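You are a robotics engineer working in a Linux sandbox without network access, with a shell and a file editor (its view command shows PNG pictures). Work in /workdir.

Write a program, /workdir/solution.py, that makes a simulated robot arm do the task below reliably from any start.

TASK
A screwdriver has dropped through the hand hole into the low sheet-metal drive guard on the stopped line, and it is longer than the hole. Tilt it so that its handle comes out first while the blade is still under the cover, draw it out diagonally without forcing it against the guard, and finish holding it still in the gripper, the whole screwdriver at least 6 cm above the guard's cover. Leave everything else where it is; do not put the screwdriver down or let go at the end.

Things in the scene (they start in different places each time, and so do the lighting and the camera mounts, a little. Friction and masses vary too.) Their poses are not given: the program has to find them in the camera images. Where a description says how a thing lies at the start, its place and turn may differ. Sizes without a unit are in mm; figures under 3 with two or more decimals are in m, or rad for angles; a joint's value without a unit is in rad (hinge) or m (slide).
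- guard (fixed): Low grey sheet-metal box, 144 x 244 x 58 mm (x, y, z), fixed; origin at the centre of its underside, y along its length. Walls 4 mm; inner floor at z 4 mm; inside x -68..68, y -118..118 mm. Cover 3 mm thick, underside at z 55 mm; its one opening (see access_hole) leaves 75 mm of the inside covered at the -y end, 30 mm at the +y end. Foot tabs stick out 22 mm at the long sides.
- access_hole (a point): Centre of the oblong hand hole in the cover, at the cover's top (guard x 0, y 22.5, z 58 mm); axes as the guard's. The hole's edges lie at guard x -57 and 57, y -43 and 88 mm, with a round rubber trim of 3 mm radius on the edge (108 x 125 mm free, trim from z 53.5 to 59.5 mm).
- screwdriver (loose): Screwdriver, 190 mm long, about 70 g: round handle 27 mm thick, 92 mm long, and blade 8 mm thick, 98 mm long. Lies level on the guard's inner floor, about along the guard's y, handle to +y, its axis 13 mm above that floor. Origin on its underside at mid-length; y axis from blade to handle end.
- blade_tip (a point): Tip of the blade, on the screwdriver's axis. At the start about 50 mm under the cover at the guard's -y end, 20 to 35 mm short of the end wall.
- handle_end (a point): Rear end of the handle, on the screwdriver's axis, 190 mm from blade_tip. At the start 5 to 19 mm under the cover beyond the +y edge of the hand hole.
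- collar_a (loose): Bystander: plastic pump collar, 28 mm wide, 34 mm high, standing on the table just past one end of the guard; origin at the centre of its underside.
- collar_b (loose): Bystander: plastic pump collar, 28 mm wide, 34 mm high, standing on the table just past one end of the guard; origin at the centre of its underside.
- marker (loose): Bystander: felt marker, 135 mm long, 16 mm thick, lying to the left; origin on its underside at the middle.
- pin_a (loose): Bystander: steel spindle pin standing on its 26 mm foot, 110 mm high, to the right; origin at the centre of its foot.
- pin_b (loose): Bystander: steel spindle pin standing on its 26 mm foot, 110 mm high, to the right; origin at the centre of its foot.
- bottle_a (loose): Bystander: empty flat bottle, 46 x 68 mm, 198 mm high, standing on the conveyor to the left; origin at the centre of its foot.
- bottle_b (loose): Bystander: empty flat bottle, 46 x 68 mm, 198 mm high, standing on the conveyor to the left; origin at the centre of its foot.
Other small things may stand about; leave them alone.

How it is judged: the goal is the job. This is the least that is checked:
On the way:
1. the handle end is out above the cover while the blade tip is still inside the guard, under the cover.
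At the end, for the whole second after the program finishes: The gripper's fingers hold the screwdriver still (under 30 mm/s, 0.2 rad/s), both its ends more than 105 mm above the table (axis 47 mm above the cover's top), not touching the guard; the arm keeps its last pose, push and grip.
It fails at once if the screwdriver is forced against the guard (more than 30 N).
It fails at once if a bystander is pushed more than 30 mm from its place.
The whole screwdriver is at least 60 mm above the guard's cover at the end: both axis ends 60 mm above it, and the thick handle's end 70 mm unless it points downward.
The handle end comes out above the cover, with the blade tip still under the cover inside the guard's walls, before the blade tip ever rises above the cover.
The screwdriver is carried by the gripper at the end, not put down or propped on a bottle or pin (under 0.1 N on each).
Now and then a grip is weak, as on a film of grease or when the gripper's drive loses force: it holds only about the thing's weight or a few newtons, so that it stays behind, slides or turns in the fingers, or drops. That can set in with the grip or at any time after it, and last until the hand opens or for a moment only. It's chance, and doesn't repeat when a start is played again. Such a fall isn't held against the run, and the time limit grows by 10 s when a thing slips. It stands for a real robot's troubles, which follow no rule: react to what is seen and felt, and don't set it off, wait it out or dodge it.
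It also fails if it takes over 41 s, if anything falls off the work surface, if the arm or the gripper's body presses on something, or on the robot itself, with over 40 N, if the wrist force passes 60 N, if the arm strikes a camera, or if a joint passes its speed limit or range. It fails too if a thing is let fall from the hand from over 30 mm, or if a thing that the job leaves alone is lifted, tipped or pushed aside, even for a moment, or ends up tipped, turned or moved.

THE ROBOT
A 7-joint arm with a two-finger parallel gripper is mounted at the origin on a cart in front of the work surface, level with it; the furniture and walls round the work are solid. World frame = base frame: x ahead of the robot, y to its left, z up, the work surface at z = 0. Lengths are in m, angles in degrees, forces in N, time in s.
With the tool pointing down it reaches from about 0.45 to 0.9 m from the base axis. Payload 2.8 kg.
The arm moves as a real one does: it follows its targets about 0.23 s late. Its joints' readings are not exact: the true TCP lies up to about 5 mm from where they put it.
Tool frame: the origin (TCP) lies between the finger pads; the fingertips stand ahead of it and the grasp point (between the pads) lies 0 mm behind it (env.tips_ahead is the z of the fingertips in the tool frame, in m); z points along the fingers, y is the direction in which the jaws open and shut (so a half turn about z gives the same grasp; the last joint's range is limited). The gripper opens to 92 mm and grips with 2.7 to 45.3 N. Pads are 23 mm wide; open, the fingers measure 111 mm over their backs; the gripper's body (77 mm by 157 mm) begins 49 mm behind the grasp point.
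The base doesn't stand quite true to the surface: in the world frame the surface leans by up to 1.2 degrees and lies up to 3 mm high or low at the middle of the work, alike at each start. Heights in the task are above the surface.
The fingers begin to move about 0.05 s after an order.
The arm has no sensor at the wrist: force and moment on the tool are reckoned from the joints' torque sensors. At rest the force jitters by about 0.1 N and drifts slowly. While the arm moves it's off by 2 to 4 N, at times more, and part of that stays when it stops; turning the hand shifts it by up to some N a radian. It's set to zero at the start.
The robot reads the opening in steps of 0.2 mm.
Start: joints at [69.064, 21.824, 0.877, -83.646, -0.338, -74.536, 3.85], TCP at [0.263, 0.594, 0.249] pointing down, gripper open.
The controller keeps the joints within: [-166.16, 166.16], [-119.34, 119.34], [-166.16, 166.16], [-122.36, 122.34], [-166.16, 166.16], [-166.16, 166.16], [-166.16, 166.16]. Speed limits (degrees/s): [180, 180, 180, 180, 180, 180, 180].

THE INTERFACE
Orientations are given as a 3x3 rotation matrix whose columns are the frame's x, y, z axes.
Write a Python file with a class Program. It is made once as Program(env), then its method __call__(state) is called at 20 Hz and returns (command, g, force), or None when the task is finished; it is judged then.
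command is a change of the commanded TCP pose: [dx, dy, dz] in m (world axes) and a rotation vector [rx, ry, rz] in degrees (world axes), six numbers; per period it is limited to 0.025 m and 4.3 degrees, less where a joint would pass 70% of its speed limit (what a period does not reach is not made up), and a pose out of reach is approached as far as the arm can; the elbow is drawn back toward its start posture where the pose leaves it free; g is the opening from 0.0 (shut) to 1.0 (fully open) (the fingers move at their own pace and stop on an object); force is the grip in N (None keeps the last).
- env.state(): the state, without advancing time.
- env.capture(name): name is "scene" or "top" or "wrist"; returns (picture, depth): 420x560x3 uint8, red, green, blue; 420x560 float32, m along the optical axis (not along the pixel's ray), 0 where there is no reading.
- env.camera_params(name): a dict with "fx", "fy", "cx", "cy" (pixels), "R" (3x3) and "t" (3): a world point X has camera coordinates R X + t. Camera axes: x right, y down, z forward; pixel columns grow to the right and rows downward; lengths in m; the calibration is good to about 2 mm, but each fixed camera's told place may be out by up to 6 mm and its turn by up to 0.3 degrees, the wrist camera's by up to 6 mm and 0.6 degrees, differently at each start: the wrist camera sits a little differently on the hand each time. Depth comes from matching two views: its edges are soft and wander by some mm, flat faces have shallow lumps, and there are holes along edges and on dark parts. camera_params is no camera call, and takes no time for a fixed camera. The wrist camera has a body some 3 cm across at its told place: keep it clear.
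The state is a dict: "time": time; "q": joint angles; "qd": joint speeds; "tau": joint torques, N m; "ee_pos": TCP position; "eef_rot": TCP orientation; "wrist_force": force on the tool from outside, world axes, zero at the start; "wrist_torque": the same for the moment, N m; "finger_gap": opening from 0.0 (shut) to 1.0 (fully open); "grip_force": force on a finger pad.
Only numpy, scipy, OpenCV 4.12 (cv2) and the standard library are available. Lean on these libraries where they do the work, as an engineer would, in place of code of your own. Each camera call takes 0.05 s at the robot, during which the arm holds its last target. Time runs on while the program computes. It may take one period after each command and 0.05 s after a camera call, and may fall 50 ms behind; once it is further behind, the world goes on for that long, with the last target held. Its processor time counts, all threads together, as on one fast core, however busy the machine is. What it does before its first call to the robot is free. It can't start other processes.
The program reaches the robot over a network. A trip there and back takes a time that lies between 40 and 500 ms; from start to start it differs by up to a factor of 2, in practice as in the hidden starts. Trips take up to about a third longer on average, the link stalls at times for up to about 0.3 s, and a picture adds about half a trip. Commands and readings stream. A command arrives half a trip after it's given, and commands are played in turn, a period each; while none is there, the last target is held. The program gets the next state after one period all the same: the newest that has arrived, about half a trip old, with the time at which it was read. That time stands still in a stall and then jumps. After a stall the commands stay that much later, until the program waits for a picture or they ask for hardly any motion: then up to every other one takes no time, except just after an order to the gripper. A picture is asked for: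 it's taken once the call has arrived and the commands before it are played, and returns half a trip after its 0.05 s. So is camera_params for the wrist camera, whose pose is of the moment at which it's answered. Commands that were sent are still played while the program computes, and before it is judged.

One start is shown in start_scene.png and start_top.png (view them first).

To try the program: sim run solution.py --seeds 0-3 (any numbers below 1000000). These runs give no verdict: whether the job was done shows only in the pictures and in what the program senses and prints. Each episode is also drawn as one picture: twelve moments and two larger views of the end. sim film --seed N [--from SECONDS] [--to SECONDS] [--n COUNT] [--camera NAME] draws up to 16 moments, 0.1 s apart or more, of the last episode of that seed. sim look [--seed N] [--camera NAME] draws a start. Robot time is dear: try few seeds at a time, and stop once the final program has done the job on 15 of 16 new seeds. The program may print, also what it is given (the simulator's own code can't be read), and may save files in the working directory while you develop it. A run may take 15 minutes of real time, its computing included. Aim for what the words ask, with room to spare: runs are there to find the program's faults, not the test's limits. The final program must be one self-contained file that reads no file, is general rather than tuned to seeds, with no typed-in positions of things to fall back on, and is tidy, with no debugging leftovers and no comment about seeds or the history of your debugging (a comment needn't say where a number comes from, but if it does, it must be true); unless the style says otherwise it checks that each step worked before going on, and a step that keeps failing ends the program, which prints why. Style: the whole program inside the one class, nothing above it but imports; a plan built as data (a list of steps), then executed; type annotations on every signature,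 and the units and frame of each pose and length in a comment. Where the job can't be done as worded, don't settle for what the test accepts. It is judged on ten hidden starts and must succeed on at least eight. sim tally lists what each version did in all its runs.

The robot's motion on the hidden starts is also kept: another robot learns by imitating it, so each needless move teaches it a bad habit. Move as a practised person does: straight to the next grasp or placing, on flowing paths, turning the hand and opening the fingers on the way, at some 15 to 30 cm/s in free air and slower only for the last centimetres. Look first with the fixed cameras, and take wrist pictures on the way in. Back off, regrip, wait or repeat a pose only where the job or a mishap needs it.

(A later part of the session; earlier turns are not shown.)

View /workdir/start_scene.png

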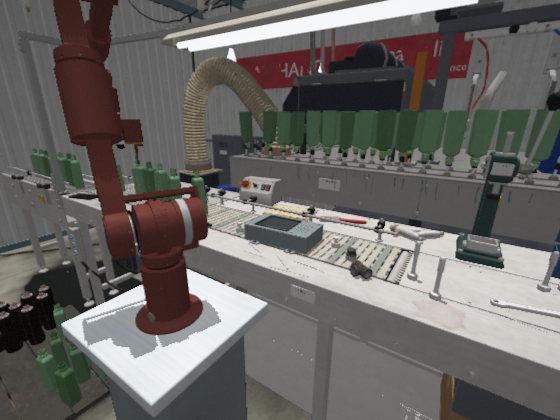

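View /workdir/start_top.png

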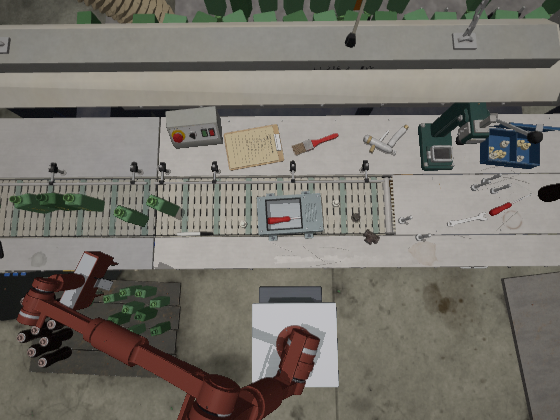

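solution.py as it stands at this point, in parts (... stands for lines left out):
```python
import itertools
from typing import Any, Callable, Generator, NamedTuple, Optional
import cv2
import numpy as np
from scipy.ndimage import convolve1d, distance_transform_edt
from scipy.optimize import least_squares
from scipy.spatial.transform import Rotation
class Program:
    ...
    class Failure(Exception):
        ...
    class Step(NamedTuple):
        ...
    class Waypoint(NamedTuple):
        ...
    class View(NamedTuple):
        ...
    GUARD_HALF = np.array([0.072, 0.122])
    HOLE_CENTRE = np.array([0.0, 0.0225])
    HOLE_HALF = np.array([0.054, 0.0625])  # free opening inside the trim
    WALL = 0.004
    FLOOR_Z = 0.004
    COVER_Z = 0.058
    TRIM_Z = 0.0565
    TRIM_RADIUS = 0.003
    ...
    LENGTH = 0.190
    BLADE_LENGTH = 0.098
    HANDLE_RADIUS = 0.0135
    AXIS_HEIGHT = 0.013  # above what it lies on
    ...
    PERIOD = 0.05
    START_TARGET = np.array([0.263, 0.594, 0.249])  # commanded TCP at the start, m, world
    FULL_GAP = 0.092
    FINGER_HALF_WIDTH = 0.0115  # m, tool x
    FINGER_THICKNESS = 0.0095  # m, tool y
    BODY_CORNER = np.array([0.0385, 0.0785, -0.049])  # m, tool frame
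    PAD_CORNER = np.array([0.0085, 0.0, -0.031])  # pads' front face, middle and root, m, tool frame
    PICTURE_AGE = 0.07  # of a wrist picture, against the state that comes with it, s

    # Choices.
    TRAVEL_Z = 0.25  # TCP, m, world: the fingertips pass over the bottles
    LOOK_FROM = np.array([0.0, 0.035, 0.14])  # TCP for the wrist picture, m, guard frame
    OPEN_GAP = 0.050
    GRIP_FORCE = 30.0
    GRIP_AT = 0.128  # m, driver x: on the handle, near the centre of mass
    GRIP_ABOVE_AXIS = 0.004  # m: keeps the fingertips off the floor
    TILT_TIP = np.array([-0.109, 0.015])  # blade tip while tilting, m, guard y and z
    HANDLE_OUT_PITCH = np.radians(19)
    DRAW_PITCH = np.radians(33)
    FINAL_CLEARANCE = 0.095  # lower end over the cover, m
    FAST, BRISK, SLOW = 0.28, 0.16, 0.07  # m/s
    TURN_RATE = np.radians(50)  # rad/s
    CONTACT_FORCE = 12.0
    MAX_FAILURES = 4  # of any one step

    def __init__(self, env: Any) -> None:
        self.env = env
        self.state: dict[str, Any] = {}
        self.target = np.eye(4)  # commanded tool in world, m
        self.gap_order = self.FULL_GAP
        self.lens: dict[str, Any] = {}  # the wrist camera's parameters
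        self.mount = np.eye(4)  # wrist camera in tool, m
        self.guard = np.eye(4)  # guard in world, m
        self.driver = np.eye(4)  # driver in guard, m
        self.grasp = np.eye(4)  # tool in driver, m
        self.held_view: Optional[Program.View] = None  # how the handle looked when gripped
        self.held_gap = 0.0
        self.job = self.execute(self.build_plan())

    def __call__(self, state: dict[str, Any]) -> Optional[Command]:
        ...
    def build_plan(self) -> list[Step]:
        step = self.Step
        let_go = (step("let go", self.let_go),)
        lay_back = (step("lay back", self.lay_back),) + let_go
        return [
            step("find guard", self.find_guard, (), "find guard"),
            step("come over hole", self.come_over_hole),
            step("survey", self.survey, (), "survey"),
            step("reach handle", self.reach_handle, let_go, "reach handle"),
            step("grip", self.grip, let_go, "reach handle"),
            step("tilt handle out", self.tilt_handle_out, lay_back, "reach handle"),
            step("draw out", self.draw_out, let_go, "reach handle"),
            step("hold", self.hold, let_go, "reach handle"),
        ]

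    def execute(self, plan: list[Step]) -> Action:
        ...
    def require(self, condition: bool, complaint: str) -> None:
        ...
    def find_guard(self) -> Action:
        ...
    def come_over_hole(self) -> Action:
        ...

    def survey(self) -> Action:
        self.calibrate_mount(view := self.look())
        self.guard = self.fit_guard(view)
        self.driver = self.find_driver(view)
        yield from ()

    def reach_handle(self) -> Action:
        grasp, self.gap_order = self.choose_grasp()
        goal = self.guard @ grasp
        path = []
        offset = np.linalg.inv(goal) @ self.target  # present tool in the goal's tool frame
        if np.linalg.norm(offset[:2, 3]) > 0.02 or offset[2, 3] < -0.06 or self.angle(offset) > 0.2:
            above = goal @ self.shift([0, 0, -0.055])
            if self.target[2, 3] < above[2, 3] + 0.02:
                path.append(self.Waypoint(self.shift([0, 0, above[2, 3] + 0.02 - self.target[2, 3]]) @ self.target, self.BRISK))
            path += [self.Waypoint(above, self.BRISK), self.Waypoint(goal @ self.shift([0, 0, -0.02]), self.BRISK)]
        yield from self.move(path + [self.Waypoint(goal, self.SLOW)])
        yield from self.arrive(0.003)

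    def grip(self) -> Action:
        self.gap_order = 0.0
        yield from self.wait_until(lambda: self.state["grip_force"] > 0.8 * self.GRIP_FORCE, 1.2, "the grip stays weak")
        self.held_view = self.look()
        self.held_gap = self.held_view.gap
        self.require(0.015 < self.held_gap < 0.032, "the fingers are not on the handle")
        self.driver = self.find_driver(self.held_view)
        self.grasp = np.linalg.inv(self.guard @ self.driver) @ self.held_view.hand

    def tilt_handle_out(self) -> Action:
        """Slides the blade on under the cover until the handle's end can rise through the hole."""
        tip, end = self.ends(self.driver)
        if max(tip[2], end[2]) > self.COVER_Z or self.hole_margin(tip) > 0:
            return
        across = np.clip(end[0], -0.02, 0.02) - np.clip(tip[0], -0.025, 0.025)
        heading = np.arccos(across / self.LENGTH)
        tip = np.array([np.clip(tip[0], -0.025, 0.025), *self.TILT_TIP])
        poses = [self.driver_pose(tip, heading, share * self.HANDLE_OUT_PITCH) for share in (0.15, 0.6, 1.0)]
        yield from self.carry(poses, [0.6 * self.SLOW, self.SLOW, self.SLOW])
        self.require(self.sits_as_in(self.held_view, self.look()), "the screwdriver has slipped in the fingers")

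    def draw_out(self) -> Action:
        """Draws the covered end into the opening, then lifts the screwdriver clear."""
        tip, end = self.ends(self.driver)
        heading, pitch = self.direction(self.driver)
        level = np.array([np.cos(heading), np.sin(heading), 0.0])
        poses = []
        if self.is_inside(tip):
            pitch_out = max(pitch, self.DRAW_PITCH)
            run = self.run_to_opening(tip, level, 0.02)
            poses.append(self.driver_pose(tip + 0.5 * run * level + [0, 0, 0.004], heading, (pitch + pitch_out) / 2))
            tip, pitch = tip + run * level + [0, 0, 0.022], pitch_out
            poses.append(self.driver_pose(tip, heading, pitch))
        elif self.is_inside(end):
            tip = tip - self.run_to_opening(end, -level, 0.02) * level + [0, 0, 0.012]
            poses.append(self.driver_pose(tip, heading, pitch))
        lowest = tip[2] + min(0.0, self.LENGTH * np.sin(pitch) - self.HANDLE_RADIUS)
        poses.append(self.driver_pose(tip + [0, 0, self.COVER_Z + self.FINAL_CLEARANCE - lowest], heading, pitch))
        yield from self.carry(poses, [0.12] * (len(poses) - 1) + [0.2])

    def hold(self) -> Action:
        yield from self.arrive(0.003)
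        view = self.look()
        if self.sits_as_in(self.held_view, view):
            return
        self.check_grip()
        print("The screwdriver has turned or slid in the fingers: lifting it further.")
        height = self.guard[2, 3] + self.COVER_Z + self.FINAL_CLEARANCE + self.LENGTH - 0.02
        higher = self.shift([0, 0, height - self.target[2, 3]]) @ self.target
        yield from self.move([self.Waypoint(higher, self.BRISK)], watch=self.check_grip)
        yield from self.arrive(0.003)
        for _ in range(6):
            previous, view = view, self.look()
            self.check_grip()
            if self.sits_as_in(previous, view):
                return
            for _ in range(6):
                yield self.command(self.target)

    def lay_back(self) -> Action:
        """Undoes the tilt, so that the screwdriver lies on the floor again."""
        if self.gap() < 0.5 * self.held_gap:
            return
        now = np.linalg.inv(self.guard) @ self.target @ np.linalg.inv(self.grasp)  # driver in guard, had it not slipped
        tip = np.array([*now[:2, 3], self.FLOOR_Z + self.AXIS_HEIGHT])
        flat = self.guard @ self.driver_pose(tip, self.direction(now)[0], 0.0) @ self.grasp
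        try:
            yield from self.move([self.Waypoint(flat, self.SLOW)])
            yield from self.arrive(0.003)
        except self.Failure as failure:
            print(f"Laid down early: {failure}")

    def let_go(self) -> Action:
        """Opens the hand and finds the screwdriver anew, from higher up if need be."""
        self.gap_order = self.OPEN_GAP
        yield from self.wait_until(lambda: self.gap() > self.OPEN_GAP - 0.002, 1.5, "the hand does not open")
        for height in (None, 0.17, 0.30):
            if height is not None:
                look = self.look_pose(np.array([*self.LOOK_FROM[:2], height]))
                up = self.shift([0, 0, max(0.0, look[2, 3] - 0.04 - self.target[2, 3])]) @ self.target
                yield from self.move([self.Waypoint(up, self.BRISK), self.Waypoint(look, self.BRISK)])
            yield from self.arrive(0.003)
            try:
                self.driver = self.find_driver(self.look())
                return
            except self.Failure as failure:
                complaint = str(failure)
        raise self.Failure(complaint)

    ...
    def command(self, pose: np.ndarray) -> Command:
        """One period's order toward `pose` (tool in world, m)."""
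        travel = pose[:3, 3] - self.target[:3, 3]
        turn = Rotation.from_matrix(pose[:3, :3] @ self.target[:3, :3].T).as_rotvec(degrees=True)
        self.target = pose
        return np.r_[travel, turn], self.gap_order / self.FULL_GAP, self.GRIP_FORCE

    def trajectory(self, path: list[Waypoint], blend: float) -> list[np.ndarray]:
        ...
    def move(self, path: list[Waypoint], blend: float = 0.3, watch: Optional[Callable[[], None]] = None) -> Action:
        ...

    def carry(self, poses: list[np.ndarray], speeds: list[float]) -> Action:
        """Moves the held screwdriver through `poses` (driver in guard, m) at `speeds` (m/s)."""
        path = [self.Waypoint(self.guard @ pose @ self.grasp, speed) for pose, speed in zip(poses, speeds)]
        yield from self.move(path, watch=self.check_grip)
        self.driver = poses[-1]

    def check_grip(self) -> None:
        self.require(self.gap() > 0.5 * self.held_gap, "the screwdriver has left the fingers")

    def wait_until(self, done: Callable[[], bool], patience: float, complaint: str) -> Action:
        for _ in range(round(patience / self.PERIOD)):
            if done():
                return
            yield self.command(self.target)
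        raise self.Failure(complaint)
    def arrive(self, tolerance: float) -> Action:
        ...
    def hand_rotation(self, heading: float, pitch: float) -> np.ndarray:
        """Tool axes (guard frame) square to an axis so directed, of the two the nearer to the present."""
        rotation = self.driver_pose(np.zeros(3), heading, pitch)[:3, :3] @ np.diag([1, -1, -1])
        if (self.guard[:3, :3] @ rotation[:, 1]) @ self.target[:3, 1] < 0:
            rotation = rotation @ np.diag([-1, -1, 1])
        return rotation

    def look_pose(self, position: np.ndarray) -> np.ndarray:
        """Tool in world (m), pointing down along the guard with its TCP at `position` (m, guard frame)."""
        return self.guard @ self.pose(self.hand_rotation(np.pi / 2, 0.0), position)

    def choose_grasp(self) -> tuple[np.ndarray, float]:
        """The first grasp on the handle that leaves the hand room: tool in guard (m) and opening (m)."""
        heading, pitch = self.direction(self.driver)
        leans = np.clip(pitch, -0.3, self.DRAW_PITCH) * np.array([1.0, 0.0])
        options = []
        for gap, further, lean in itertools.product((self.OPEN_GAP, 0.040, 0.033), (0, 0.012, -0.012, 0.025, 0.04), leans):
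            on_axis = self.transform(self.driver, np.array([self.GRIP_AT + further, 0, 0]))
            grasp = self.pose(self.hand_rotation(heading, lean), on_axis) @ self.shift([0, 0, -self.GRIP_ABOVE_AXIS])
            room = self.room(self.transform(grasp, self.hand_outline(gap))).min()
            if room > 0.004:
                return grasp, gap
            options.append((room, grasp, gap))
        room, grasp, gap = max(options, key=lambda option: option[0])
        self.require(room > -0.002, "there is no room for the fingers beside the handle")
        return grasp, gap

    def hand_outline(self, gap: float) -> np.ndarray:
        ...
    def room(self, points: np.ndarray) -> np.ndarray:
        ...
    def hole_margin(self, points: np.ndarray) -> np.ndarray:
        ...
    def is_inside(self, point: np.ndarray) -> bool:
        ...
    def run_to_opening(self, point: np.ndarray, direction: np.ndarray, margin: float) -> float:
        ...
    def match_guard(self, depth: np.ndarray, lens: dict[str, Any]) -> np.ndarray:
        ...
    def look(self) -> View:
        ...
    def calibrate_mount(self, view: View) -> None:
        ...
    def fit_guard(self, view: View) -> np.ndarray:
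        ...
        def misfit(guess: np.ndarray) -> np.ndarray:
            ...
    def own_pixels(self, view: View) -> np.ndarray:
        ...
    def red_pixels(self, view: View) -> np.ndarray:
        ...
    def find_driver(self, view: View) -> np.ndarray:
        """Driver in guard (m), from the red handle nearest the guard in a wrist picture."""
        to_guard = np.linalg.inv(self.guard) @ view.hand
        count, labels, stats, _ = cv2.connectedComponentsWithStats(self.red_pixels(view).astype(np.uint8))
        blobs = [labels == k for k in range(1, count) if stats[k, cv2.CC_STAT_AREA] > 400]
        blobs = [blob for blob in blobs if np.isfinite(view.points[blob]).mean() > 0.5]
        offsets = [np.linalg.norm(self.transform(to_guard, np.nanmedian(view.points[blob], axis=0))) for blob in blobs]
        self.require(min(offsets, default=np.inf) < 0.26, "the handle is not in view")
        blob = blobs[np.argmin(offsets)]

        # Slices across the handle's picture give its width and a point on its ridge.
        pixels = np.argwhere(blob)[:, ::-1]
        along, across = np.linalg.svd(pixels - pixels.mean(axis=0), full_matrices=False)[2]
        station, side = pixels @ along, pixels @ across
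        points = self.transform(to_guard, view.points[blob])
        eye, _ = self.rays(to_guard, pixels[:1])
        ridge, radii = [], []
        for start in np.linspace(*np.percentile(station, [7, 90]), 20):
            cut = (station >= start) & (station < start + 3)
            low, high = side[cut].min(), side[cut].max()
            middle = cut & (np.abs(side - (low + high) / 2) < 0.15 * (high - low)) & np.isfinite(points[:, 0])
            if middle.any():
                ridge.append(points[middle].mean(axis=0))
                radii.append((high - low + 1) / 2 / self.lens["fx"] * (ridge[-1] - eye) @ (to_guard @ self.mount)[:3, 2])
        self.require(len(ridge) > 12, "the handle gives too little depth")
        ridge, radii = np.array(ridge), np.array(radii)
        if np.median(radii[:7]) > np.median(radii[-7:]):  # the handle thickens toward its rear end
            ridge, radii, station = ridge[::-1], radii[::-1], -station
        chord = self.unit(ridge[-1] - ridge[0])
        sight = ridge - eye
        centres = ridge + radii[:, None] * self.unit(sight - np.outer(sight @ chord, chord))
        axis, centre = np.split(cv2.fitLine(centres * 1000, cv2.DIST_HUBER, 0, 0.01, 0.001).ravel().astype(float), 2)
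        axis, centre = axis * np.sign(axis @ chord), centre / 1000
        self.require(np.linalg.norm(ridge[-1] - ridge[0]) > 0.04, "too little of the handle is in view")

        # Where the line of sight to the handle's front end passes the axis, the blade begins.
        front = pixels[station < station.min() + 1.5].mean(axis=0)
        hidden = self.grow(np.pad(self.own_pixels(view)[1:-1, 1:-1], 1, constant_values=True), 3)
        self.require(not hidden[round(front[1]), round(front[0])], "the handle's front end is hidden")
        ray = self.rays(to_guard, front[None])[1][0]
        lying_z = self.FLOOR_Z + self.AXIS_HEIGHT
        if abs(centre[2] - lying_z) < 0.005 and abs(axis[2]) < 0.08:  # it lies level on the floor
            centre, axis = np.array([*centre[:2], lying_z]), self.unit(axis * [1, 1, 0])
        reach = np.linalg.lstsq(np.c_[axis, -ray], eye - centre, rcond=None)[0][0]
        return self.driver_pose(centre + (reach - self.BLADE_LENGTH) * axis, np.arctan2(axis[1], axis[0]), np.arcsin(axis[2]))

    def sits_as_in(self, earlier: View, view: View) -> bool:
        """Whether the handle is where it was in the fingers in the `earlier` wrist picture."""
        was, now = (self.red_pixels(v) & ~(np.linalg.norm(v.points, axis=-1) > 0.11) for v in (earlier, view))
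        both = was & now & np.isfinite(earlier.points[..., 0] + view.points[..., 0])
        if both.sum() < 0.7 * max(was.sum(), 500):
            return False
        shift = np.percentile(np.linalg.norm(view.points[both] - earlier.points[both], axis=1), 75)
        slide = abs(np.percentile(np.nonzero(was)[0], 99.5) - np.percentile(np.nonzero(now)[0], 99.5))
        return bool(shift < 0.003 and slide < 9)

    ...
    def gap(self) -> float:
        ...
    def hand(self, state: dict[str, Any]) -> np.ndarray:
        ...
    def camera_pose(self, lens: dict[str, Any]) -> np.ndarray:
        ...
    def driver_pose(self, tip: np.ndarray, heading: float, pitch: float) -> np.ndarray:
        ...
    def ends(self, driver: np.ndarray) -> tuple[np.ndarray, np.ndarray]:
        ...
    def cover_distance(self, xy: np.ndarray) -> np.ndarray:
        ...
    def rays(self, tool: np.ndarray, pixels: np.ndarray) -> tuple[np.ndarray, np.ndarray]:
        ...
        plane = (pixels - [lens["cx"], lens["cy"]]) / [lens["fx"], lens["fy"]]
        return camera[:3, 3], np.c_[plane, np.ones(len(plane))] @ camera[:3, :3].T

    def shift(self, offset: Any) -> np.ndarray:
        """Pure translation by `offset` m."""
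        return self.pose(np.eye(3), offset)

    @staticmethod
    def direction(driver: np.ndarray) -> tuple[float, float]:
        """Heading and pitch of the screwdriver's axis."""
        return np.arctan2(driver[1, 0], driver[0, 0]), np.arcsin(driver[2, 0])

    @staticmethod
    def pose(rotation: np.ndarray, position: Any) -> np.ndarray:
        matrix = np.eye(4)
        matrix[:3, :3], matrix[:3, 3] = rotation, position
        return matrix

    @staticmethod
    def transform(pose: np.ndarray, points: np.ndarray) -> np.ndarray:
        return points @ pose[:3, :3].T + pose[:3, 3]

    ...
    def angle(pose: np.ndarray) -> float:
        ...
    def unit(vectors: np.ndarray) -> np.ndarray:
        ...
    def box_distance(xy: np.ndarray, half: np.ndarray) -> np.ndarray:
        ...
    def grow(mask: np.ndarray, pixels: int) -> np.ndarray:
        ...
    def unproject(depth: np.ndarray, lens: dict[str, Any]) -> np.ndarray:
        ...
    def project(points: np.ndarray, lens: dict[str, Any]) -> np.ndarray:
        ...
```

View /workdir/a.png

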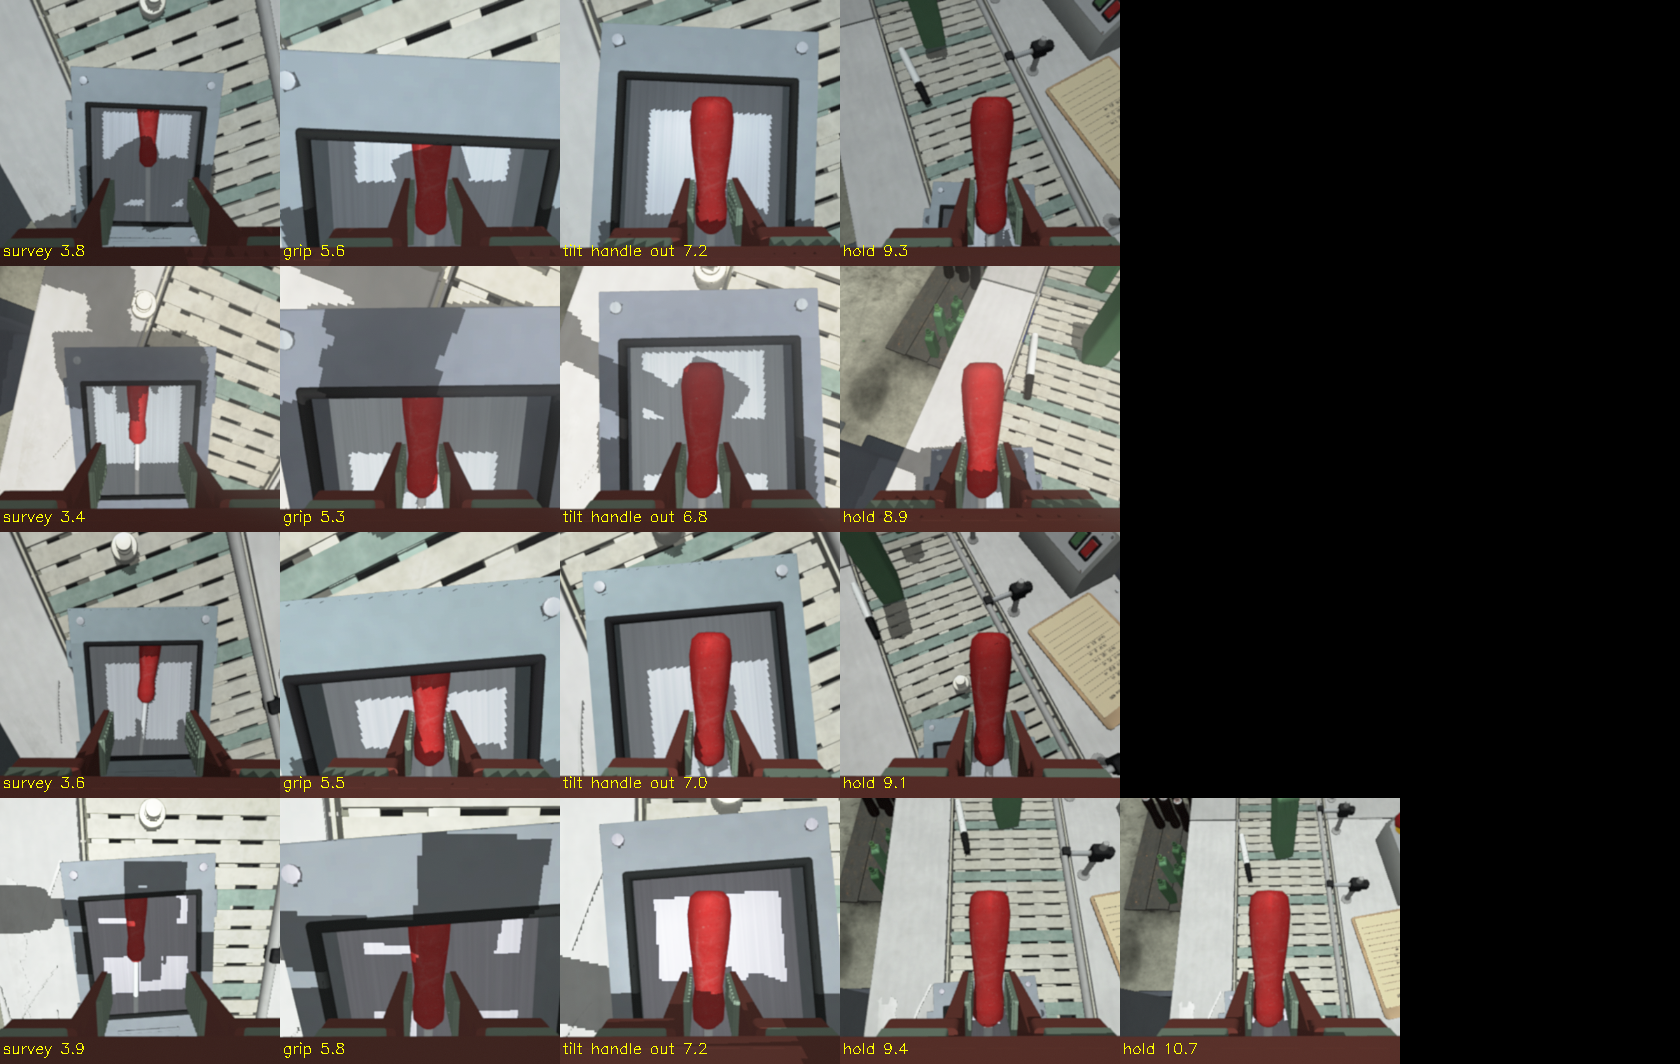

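```bash
cd /workdir; cat > off2.py <<'E'
import pickle,sys,numpy as np
from solution import Program
np.set_printoptions(precision=1,suppress=True,linewidth=200)
class Env: tips_ahead=.011
for f in sys.argv[1:]:
    o=pickle.load(open(f,'rb')); p=Program(Env()); p.guard=o['guard'];p.mount=o['mount'];p.lens=o['lens']; print(f); held=None
    for n,t,*v in o['views']:
        v=p.View(*v)
        try: d=p.find_driver(v)
        except p.Failure as e: print(n,e); continue
        D=np.linalg.inv(v.hand)@p.guard@d; s=''
        if v.gap<.03:
            m=p.red_pixels(v)&(np.linalg.norm(v.points,axis=-1)<.11); px=np.argwhere(m)[:,::-1]; r=px[:,1].min(); q=px[px[:,1]<=r+1].mean(0)
            e,ray=p.rays(np.eye(4),q[None]); X=e+ray[0]*(D[2,3]+.19*D[2,0]-.005-e[2])/ray[0,2]; s='rear x %.1f'%(X[0]*1e3)
            g=''
            if n=='grip':
                held=v; g2=p.fit_guard(v); s+=' guard refit %s'%((np.linalg.inv(p.guard)@g2@[0,.085,.058,1]-[0,.085,.058,1])[:3]*1e3)
            else: s+=' same %s'%p.sits_as_in(held,v)
        print('%-8s'%n[:8],'front in tool',(D@[.098,0,0,1])[:3]*1e3,'pitch in tool %.1f'%np.degrees(np.arcsin(-D[2,0])),s)
E
python3 off2.py d/r_*
```

```text
d/r_443_5_24840.pk
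survey   front in tool [-26.7   1.4 130. ] pitch in tool 0.2 
grip     front in tool [-32.1  -0.2   4.8] pitch in tool -0.0 rear x 33.8 guard refit [ 1.8 -0.2 -0.7]
tilt han front in tool [-33.    0.    6.7] pitch in tool 2.0 rear x 61.7 same True
hold the handle is not in view
d/r_447_69_24835.pk
survey   front in tool [-42.4  -5.9 129.3] pitch in tool 0.7 
grip     front in tool [-31.2  -0.5   4.8] pitch in tool -0.0 rear x 40.6 guard refit [ 0.6 -0.5 -1.1]
tilt han front in tool [-33.6  -0.4   8. ] pitch in tool 2.1 rear x 60.7 same True
hold the handle is not in view
d/r_469_21_24837.pk
survey   front in tool [-32.   -0.7 130.6] pitch in tool 0.2 
grip     front in tool [-32.1  -0.1   4.8] pitch in tool -0.0 rear x 36.3 guard refit [-0.1 -0.5 -0.4]
tilt han front in tool [-33.9   0.2   7.1] pitch in tool 1.9 rear x 60.9 same True
hold the handle is not in view
d/r_473_-31_24843.pk
survey   front in tool [-26.2 -12.3 130.2] pitch in tool 0.6 
grip     front in tool [-32.2  -0.1   4.8] pitch in tool -0.0 rear x 41.4 guard refit [ 0.7 -0.4 -0.5]
tilt han front in tool [-34.4  -0.2   7.8] pitch in tool 2.3 rear x 60.6 same True
hold the handle is not in view
hold the handle is not in view
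```

```bash
cd /workdir; cat > ed.py <<'E'
import re
s=open('solution.py').read()
def fn(name,new):
    global s
    m=re.search(r'    def %s\(.*?(?=\n    (def |# ---|@))'%name,s,re.S); s=s[:m.start()]+new.strip('\n')+'\n'+s[m.end():]
def rp(a,b):
    global s
    assert s.count(a)==1,a
    s=s.replace(a,b)
E
cat > e1.py <<'E'
exec(open('ed.py').read())
rp("GRIP_ABOVE_AXIS = 0.004","GRIP_ABOVE_AXIS = 0.002")
rp("[-0.109, 0.015]","[-0.1085, 0.0175]")
rp("np.radians(33)","np.radians(36)")
rp("room > 0.004","room > 0.003")
rp("        self.held_gap = 0.0\n","        self.trail: list[np.ndarray] = []  # commanded tool in world since the grip, m\n")
rp("    OPEN_GAP = 0.050\n","    OPEN_GAP = 0.050\n    EMPTY_GAP = 0.003\n")
rp("        self.target = pose\n","        self.target = pose\n        self.trail.append(pose)\n")
rp('self.draw_out, let_go','self.draw_out, lay_back')
rp('self.hold, let_go','self.hold, lay_back')
rp("np.nanmedian(view.points[blob], axis=0)))","np.nanmedian(view.points[blob], axis=0))[:2])")
rp("level, 0.02)\n","level)\n");rp("-level, 0.02)","-level)")
fn('run_to_opening','''
    def run_to_opening(self, point: np.ndarray, direction: np.ndarray) -> float:
        """How far (m) `point` (m, guard frame) must go along `direction` to be well within the opening."""
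        runs = np.arange(0, 0.12, 0.002)
        return runs[np.argmax(np.minimum(self.hole_margin(point + runs[:, None] * direction), 0.018))]
''')
fn('reach_handle','''
    def reach_handle(self) -> Action:
        grasp, self.gap_order = self.choose_grasp()
        goal = self.guard @ grasp
        path = []
        offset = np.linalg.inv(goal) @ self.target  # present tool in the goal's tool frame, m
        if np.any(np.abs(offset[:3, 3]) > [0.025, 0.006, 0.05]) or offset[1, 1] < np.cos(0.15):
            above, near = (goal @ self.shift([0, 0, -distance]) for distance in (0.055, 0.02))
            path = [self.Waypoint(pose, self.BRISK) for pose in (self.raised_to(above[2, 3]), above, near)]
        yield from self.move(path + [self.Waypoint(goal, self.SLOW)])
        yield from self.arrive(0.005)
''')
fn('grip','''
    def grip(self) -> Action:
        self.gap_order = 0.0
        yield from self.wait_until(lambda: self.state["grip_force"] > 0.8 * self.GRIP_FORCE, 0.8, "the grip is weak")
        self.held_view = self.look()
        self.require(0.015 < self.gap() < 0.032, "the fingers are not on the handle")
        self.driver = self.find_driver(self.held_view)
        self.grasp = np.linalg.inv(self.guard @ self.driver) @ self.held_view.hand
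        self.trail = [self.target]
''')
fn('tilt_handle_out','''
    def tilt_handle_out(self) -> Action:
        """Slides the blade on under the cover until the handle's end can rise through the hole."""
        tip, end = self.ends(self.driver)
        if not (self.is_inside(tip) and self.is_inside(end)):
            return
        pivot = np.array([np.clip(tip[0], -0.025, 0.025), *self.TILT_TIP])  # m, guard frame
        heading = np.arccos((np.clip(end[0], -0.02, 0.02) - pivot[0]) / self.LENGTH)
        poses = [self.shift(0.15 * (pivot - tip) + [0, 0, 0.003]) @ self.driver]
        poses += [self.driver_pose(pivot, heading, share * self.HANDLE_OUT_PITCH) for share in (0.15, 0.6, 1.0)]
        yield from self.carry(poses, [0.5 * self.SLOW, 0.6 * self.SLOW, self.SLOW, self.SLOW])
        self.require(self.sits_as_in(self.held_view, self.look()), "the screwdriver has slipped in the fingers")
        self.require(self.state["grip_force"] > 0.5 * self.GRIP_FORCE, "the grip has gone weak")
''')
fn('hold','''
    def hold(self) -> Action:
        """Ends once the screwdriver is seen to stay put in the fingers, high enough over the cover."""
        yield from self.arrive(0.003)
        earlier = self.held_view
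        for _ in range(5):
            view = self.look()
            self.check_grip()
            if self.sits_as_in(earlier, view):
                return
            print("The screwdriver has turned or slid in the fingers.")
            earlier = view
            lack = self.COVER_Z + self.FINAL_CLEARANCE - self.lowest_end(view)
            if lack > 0.015:
                higher = self.raised_to(self.target[2, 3] + lack)
                yield from self.move([self.Waypoint(higher, self.BRISK)], watch=self.check_grip)
                yield from self.arrive(0.003)
            else:
                for _ in range(6):
                    yield self.command(self.target)
        raise self.Failure("the screwdriver keeps creeping in the fingers")
''')
fn('lay_back','''
    def lay_back(self) -> Action:
        """Takes the screwdriver back the way it came and sets it down, short of sliding it back."""
        if self.gap() < self.EMPTY_GAP:
            return
        rest = self.trail[0].copy()
        low = [pose for pose in self.trail if pose[2, 3] < rest[2, 3] + 0.008]
        rest[:2, 3] = low[-1][:2, 3]
        poses = self.trail[:len(low):-3] + [rest]
        path = [self.Waypoint(p, self.BRISK if p[2, 3] > rest[2, 3] + 0.06 else self.SLOW) for p in poses]
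        try:
            yield from self.move(path, watch=self.check_grip)
            yield from self.arrive(0.005)
        except self.Failure as failure:
            print(f"Laying back cut short: {failure}")
''')
rp('''                up = self.shift([0, 0, max(0.0, look[2, 3] - 0.04 - self.target[2, 3])]) @ self.target
''','''                up = self.raised_to(look[2, 3] - 0.04)
''')
fn('check_grip','''
    def check_grip(self) -> None:
        self.require(self.gap() > self.EMPTY_GAP, "the screwdriver has left the fingers")
''')
rp("    def look_pose(",'''    def raised_to(self, height: float) -> np.ndarray:
        """The commanded tool in world (m), lifted to `height` (m, world) if it is lower."""
        return self.shift([0, 0, max(0.0, height - self.target[2, 3])]) @ self.target

    def look_pose(''')
rp("    def sits_as_in(",'''    def lowest_end(self, view: View) -> float:
        """Height (m, guard frame) of the held screwdriver's lower end; the worst case if it can't be made out."""
        try:
            driver = self.find_driver(view)
            axis = (np.linalg.inv(view.hand) @ self.guard @ driver)[:3, 0]  # tool frame
            if abs(axis @ self.grasp[0, :3]) > np.cos(0.5) and axis @ self.grasp[0, :3] > 0:
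                return min(end[2] for end in self.ends(driver))
        except self.Failure as failure:
            print(f"Taking it to hang straight down: {failure}")
        return (np.linalg.inv(self.guard) @ view.hand)[2, 3] - self.LENGTH

    def sits_as_in('''.replace("abs(axis @ self.grasp[0, :3]) > np.cos(0.5) and axis @ self.grasp[0, :3] > 0","axis @ self.grasp[0, :3] > np.cos(0.5)"))
rp('''    @staticmethod
    def angle(pose: np.ndarray) -> float:
        return Rotation.from_matrix(pose[:3, :3]).magnitude()

''','')
open('solution.py','w').write(s)
E
python3 e1.py; rm d/r_*; cat solution.py tail.py > dev.py; sim run dev.py --seeds 4-13 | tee o.txt | grep -v -E "find guard|come over|survey|drawn"
```

```text
seed 4: ran (20.72 s, 0.13 s of it while the program computed)
  peaks (forces smoothed over 0.04 s; joint_speed as a share of its limit): {'wrist_N': 5.45, 'joint_speed': 0.23}
  printed:
       mount [4.5 0.4 4.8]
       tip [ -3.8 -90.3  17. ] [86.3  0. ] tcp in driver [131.7   9.7 122.8]
      reach handle     end t=5.78 gap 50.0 F 0 q3 -25 q4 -118 err [0.3 0.3 4.2]
      grip             end t=6.25 gap 22.9 F 30 q3 -25 q4 -118 err [0.4 0.3 0.9]
    'grip' failed: the handle's front end is hidden
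       tip [ -4.5 -89.8  17. ] [86.2  0. ] tcp in driver [125.2   4.  151.7]
      let go           end t=8.51 gap 50.0 F 0 q3 -29 q4 -111 err [-0.   0.6 -0.4]
      reach handle     end t=10.10 gap 50.0 F 0 q3 -24 q4 -118 err [0.3 0.3 4.3]
      grip             end t=10.58 gap 22.9 F 30 q3 -24 q4 -118 err [0.4 0.3 1. ]
    'grip' failed: the handle's front end is hidden
       tip [ -4.3 -89.7  17. ] [86.5  0. ] tcp in driver [125.2   3.5 151.6]
      let go           end t=12.82 gap 50.0 F 0 q3 -28 q4 -112 err [-0.   0.7 -0.5]
      reach handle     end t=14.43 gap 50.0 F 0 q3 -23 q4 -118 err [0.3 0.3 4. ]
      grip             end t=14.88 gap 22.9 F 30 q3 -23 q4 -118 err [0.4 0.3 0.9]
    'grip' failed: the handle's front end is hidden
       tip [ -5.2 -89.8  17. ] [86.3  0. ] tcp in driver [125.4   3.  152.1]
      let go           end t=17.25 gap 50.0 F 0 q3 -27 q4 -112 err [ 0.   0.6 -0.2]
      reach handle     end t=18.85 gap 50.0 F 0 q3 -23 q4 -118 err [0.3 0.3 4.3]
      grip             end t=19.33 gap 22.9 F 30 q3 -23 q4 -118 err [0.4 0.3 0.9]
    'grip' failed: the handle's front end is hidden
    Giving up at 'grip'.
    d/r_436_-78_25037.pk yaw -19
seed 5: ran (19.04 s, 0.17 s of it while the program computed)
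  peaks (forces smoothed over 0.04 s; joint_speed as a share of its limit): {'wrist_N': 5.87, 'joint_speed': 0.23}
  printed:
       mount [7.  1.7 3.1]
       tip [-19.7 -90.8  17. ] [84.7  0. ] tcp in driver [132.6  -4.7 129.8]
      reach handle     end t=5.04 gap 50.0 F 0 q3 -16 q4 -116 err [0.3 0.3 4.7]
      grip             end t=5.47 gap 22.9 F 30 q3 -15 q4 -116 err [0.4 0.4 1.1]
    'grip' failed: the handle's front end is hidden
       tip [-19.6 -90.   17. ] [84.7  0. ] tcp in driver [127.   -7.9 151.5]
      let go           end t=7.56 gap 50.0 F 0 q3 -16 q4 -108 err [ 0.1  0.5 -0.7]
      reach handle     end t=9.12 gap 50.0 F 0 q3 -14 q4 -116 err [0.2 0.2 4.6]
      grip             end t=9.54 gap 22.9 F 30 q3 -13 q4 -116 err [0.3 0.3 1.2]
    'grip' failed: the handle's front end is hidden
       tip [-19.1 -90.   17. ] [84.8  0. ] tcp in driver [127.   -7.9 151.6]
      let go           end t=11.62 gap 50.0 F 0 q3 -14 q4 -109 err [ 0.2  0.5 -0.6]
      reach handle     end t=13.17 gap 50.0 F 0 q3 -12 q4 -117 err [0.2 0.3 4.6]
      grip             end t=13.53 gap 22.9 F 30 q3 -12 q4 -117 err [0.3 0.3 1.1]
    'grip' failed: the handle's front end is hidden
       tip [-19.  -89.5  17. ] [84.8  0. ] tcp in driver [126.2  -7.6 152.3]
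      let go           end t=15.73 gap 50.0 F 0 q3 -13 q4 -109 err [ 0.1  0.4 -0.1]
      reach handle     end t=17.28 gap 50.0 F 0 q3 -11 q4 -117 err [0.2 0.3 4.3]
      grip             end t=17.65 gap 22.9 F 30 q3 -11 q4 -117 err [0.2 0.3 1.1]
    'grip' failed: the handle's front end is hidden
    Giving up at 'grip'.
    d/r_477_22_25035.pk yaw -10
seed 6: ran (10.88 s, 0.07 s of it while the program computed)
  peaks (forces smoothed over 0.04 s; joint_speed as a share of its limit): {'wrist_N': 4.19, 'joint_speed': 0.26}
  printed:
       mount [ 2.7  2.3 -3.6]
       tip [  8.6 -88.7  17. ] [88.2  0. ] tcp in driver [126.6  11.2 125.2]
      reach handle     end t=5.53 gap 50.0 F 0 q3 -24 q4 -118 err [0.4 0.3 3.8]
       tip [  8.2 -90.   17. ] [88.  0.] tcp in driver [129.8  -0.1   3. ]
      grip             end t=5.97 gap 22.9 F 30 q3 -24 q4 -119 err [0.3 0.4 1. ]
      tilt handle out  end t=7.46 gap 22.9 F 30 q3 -19 q4 -117 err [-2.9 -1.9 -5.6]
      draw out         end t=9.11 gap 22.9 F 30 q3 -15 q4 -111 err [  0.6   0.8 -22.8]
      hold             end t=9.56 gap 22.9 F 30 q3 -15 q4 -110 err [-0.   0.8 -0.5]
    Holding the screwdriver above the guard.
    d/r_434_-35_25027.pk yaw -6
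seed 7: ran (10.15 s, 0.07 s of it while the program computed)
  peaks (forces smoothed over 0.04 s; joint_speed as a share of its limit): {'wrist_N': 5.9, 'joint_speed': 0.23}
  printed:
       mount [ 2.4 -1.2  0.3]
       tip [  2.2 -86.3  17. ] [94.1  0. ] tcp in driver [126.3  -8.6 123.9]
      reach handle     end t=4.77 gap 50.0 F 0 q3 -8 q4 -113 err [0.5 0.4 4.7]
       tip [  1.8 -87.9  17. ] [93.8  0. ] tcp in driver [130.1  -0.1   3.2]
      grip             end t=5.21 gap 22.9 F 30 q3 -8 q4 -113 err [0.4 0.5 1.2]
      tilt handle out  end t=6.74 gap 22.9 F 30 q3 -4 q4 -118 err [ 0.1 -0.8 -3.9]
      draw out         end t=8.39 gap 22.9 F 30 q3 1 q4 -113 err [  0.4   1.  -22.1]
      hold             end t=8.82 gap 22.9 F 30 q3 -0 q4 -111 err [-0.4  0.4 -0.7]
    Holding the screwdriver above the guard.
    d/r_468_161_25027.pk yaw -13
seed 8: ran (10.01 s, 0.07 s of it while the program computed)
  peaks (forces smoothed over 0.04 s; joint_speed as a share of its limit): {'wrist_N': 7.99, 'joint_speed': 0.33}
  printed:
       mount [ 1.2 -1.7 -0.2]
       tip [  6.7 -91.6  17. ] [88.7  0. ] tcp in driver [129.5  11.9 122.4]
      reach handle     end t=4.69 gap 50.0 F 0 q3 -4 q4 -105 err [0.1 0.4 3.4]
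       tip [  6.9 -93.2  17. ] [88.6  0. ] tcp in driver [130.1   0.2   2.9]
      grip             end t=5.14 gap 22.9 F 30 q3 -3 q4 -105 err [0.2 0.6 0.9]
      tilt handle out  end t=6.58 gap 22.9 F 30 q3 4 q4 -107 err [ 1.  -2.5 -3.8]
      draw out         end t=8.24 gap 23.1 F 20 q3 9 q4 -102 err [  0.5   1.  -23.1]
      hold             end t=8.68 gap 23.1 F 20 q3 8 q4 -101 err [ 0.   0.4 -0.7]
    Holding the screwdriver above the guard.
    d/r_499_251_25050.pk yaw 13
seed 9: ran (11.16 s, 0.07 s of it while the program computed)
  peaks (forces smoothed over 0.04 s; joint_speed as a share of its limit): {'wrist_N': 5.61, 'joint_speed': 0.34}
  printed:
       mount [ 2.4  2.8 -0.5]
       tip [ 13.5 -85.3  17. ] [95.  0.] tcp in driver [126.8  -2.4 131.8]
      reach handle     end t=5.70 gap 50.0 F 0 q3 -28 q4 -118 err [0.2 0.3 4.1]
       tip [ 13.1 -88.3  17. ] [94.6  0. ] tcp in driver [131.2  -0.    3. ]
      grip             end t=6.15 gap 22.9 F 30 q3 -28 q4 -118 err [0.3 0.3 1. ]
      tilt handle out  end t=7.72 gap 22.9 F 30 q3 -21 q4 -108 err [-0.3 -1.1 -3.7]
      draw out         end t=9.37 gap 22.9 F 30 q3 -10 q4 -103 err [  0.2   0.7 -25.8]
      hold             end t=9.82 gap 22.9 F 30 q3 -8 q4 -101 err [ 0.   0.4 -0.6]
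    Holding the screwdriver above the guard.
    d/r_439_-166_25048.pk yaw 13
seed 10: ran (10.97 s, 0.07 s of it while the program computed)
  peaks (forces smoothed over 0.04 s; joint_speed as a share of its limit): {'wrist_N': 3.17, 'joint_speed': 0.23}
  printed:
       mount [-0.9 -3.2  4.4]
       tip [  7.5 -93.8  17. ] [94.2  0. ] tcp in driver [137.9   1.1 130.4]
      reach handle     end t=5.70 gap 50.0 F 0 q3 -20 q4 -116 err [0.3 0.3 3.8]
       tip [  6.9 -95.   17. ] [93.8  0. ] tcp in driver [129.5  -0.2   2.9]
      grip             end t=6.15 gap 22.9 F 30 q3 -20 q4 -116 err [0.5 0.2 0.9]
      tilt handle out  end t=7.56 gap 22.9 F 30 q3 -15 q4 -115 err [-3.3 -1.6 -5.6]
      draw out         end t=9.21 gap 22.9 F 30 q3 -10 q4 -108 err [  0.5   0.  -21.8]
      hold             end t=9.64 gap 22.9 F 30 q3 -9 q4 -107 err [ 0.   0.8 -0.5]
    Holding the screwdriver above the guard.
    d/r_459_-97_25052.pk yaw -16
seed 11: ran (10.52 s, 0.07 s of it while the program computed)
  peaks (forces smoothed over 0.04 s; joint_speed as a share of its limit): {'wrist_N': 5.75, 'joint_speed': 0.24}
  printed:
       mount [-1.8  1.9  2.5]
       tip [ 11.9 -88.4  17. ] [95.  0.] tcp in driver [125.8  10.1 128.2]
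      reach handle     end t=5.12 gap 50.0 F 0 q3 -18 q4 -118 err [0.2 0.3 4.2]
       tip [ 11.8 -90.2  17. ] [94.8  0. ] tcp in driver [130.2   0.2   2.9]
      grip             end t=5.60 gap 22.9 F 30 q3 -18 q4 -118 err [0.2 0.4 0.9]
      tilt handle out  end t=7.09 gap 22.9 F 30 q3 -15 q4 -121 err [-0.2 -2.4 -3.9]
      draw out         end t=8.74 gap 22.9 F 30 q3 -12 q4 -115 err [  0.5   1.3 -23.4]
      hold             end t=9.19 gap 22.9 F 30 q3 -12 q4 -113 err [-0.   0.4 -0.6]
    Holding the screwdriver above the guard.
    d/r_448_35_25056.pk yaw -22
seed 12: ran (10.3 s, 0.07 s of it while the program computed)
  peaks (forces smoothed over 0.04 s; joint_speed as a share of its limit): {'wrist_N': 1.93, 'joint_speed': 0.24}
  printed:
       mount [ 4.8  0.  -2.8]
       tip [-12.3 -92.3  17. ] [85.2  0. ] tcp in driver [134.2  -2.2 122.4]
      reach handle     end t=4.95 gap 50.0 F 0 q3 -12 q4 -115 err [0.5 0.4 3.6]
       tip [-12.4 -93.9  17. ] [85.2  0. ] tcp in driver [130.2  -0.1   3. ]
      grip             end t=5.40 gap 22.9 F 30 q3 -12 q4 -116 err [0.3 0.4 0.9]
      tilt handle out  end t=6.86 gap 22.6 F 30 q3 -11 q4 -121 err [-1.   0.  -2.8]
      draw out         end t=8.51 gap 22.6 F 30 q3 -8 q4 -116 err [ -1.2   1.4 -25. ]
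      hold             end t=8.97 gap 22.6 F 30 q3 -8 q4 -114 err [-0.2  0.4 -0.6]
    Holding the screwdriver above the guard.
    d/r_449_136_25066.pk yaw -15
seed 13: ran (9.92 s, 0.07 s of it while the program computed)
  peaks (forces smoothed over 0.04 s; joint_speed as a share of its limit): {'wrist_N': 5.52, 'joint_speed': 0.26}
  printed:
       mount [ 2.6  3.3 -2. ]
       tip [-20.6 -84.9  17. ] [84.  0.] tcp in driver [128.9  -8.3 126.7]
      reach handle     end t=4.34 gap 50.0 F 0 q3 -9 q4 -115 err [0.2 0.2 4.6]
       tip [-18.7 -87.5  17. ] [84.7  0. ] tcp in driver [130.9   0.2   3.1]
      grip             end t=4.79 gap 22.9 F 30 q3 -9 q4 -115 err [0.4 0.4 1.1]
      tilt handle out  end t=6.38 gap 22.9 F 30 q3 -12 q4 -122 err [-0.2  0.2 -2.4]
      draw out         end t=8.03 gap 22.9 F 30 q3 -8 q4 -117 err [ -0.4   1.5 -44. ]
      hold             end t=8.60 gap 22.9 F 30 q3 -9 q4 -115 err [ 0.   0.3 -0.6]
    Holding the screwdriver above the guard.
    d/r_433_205_25067.pk yaw -11
10 run
```

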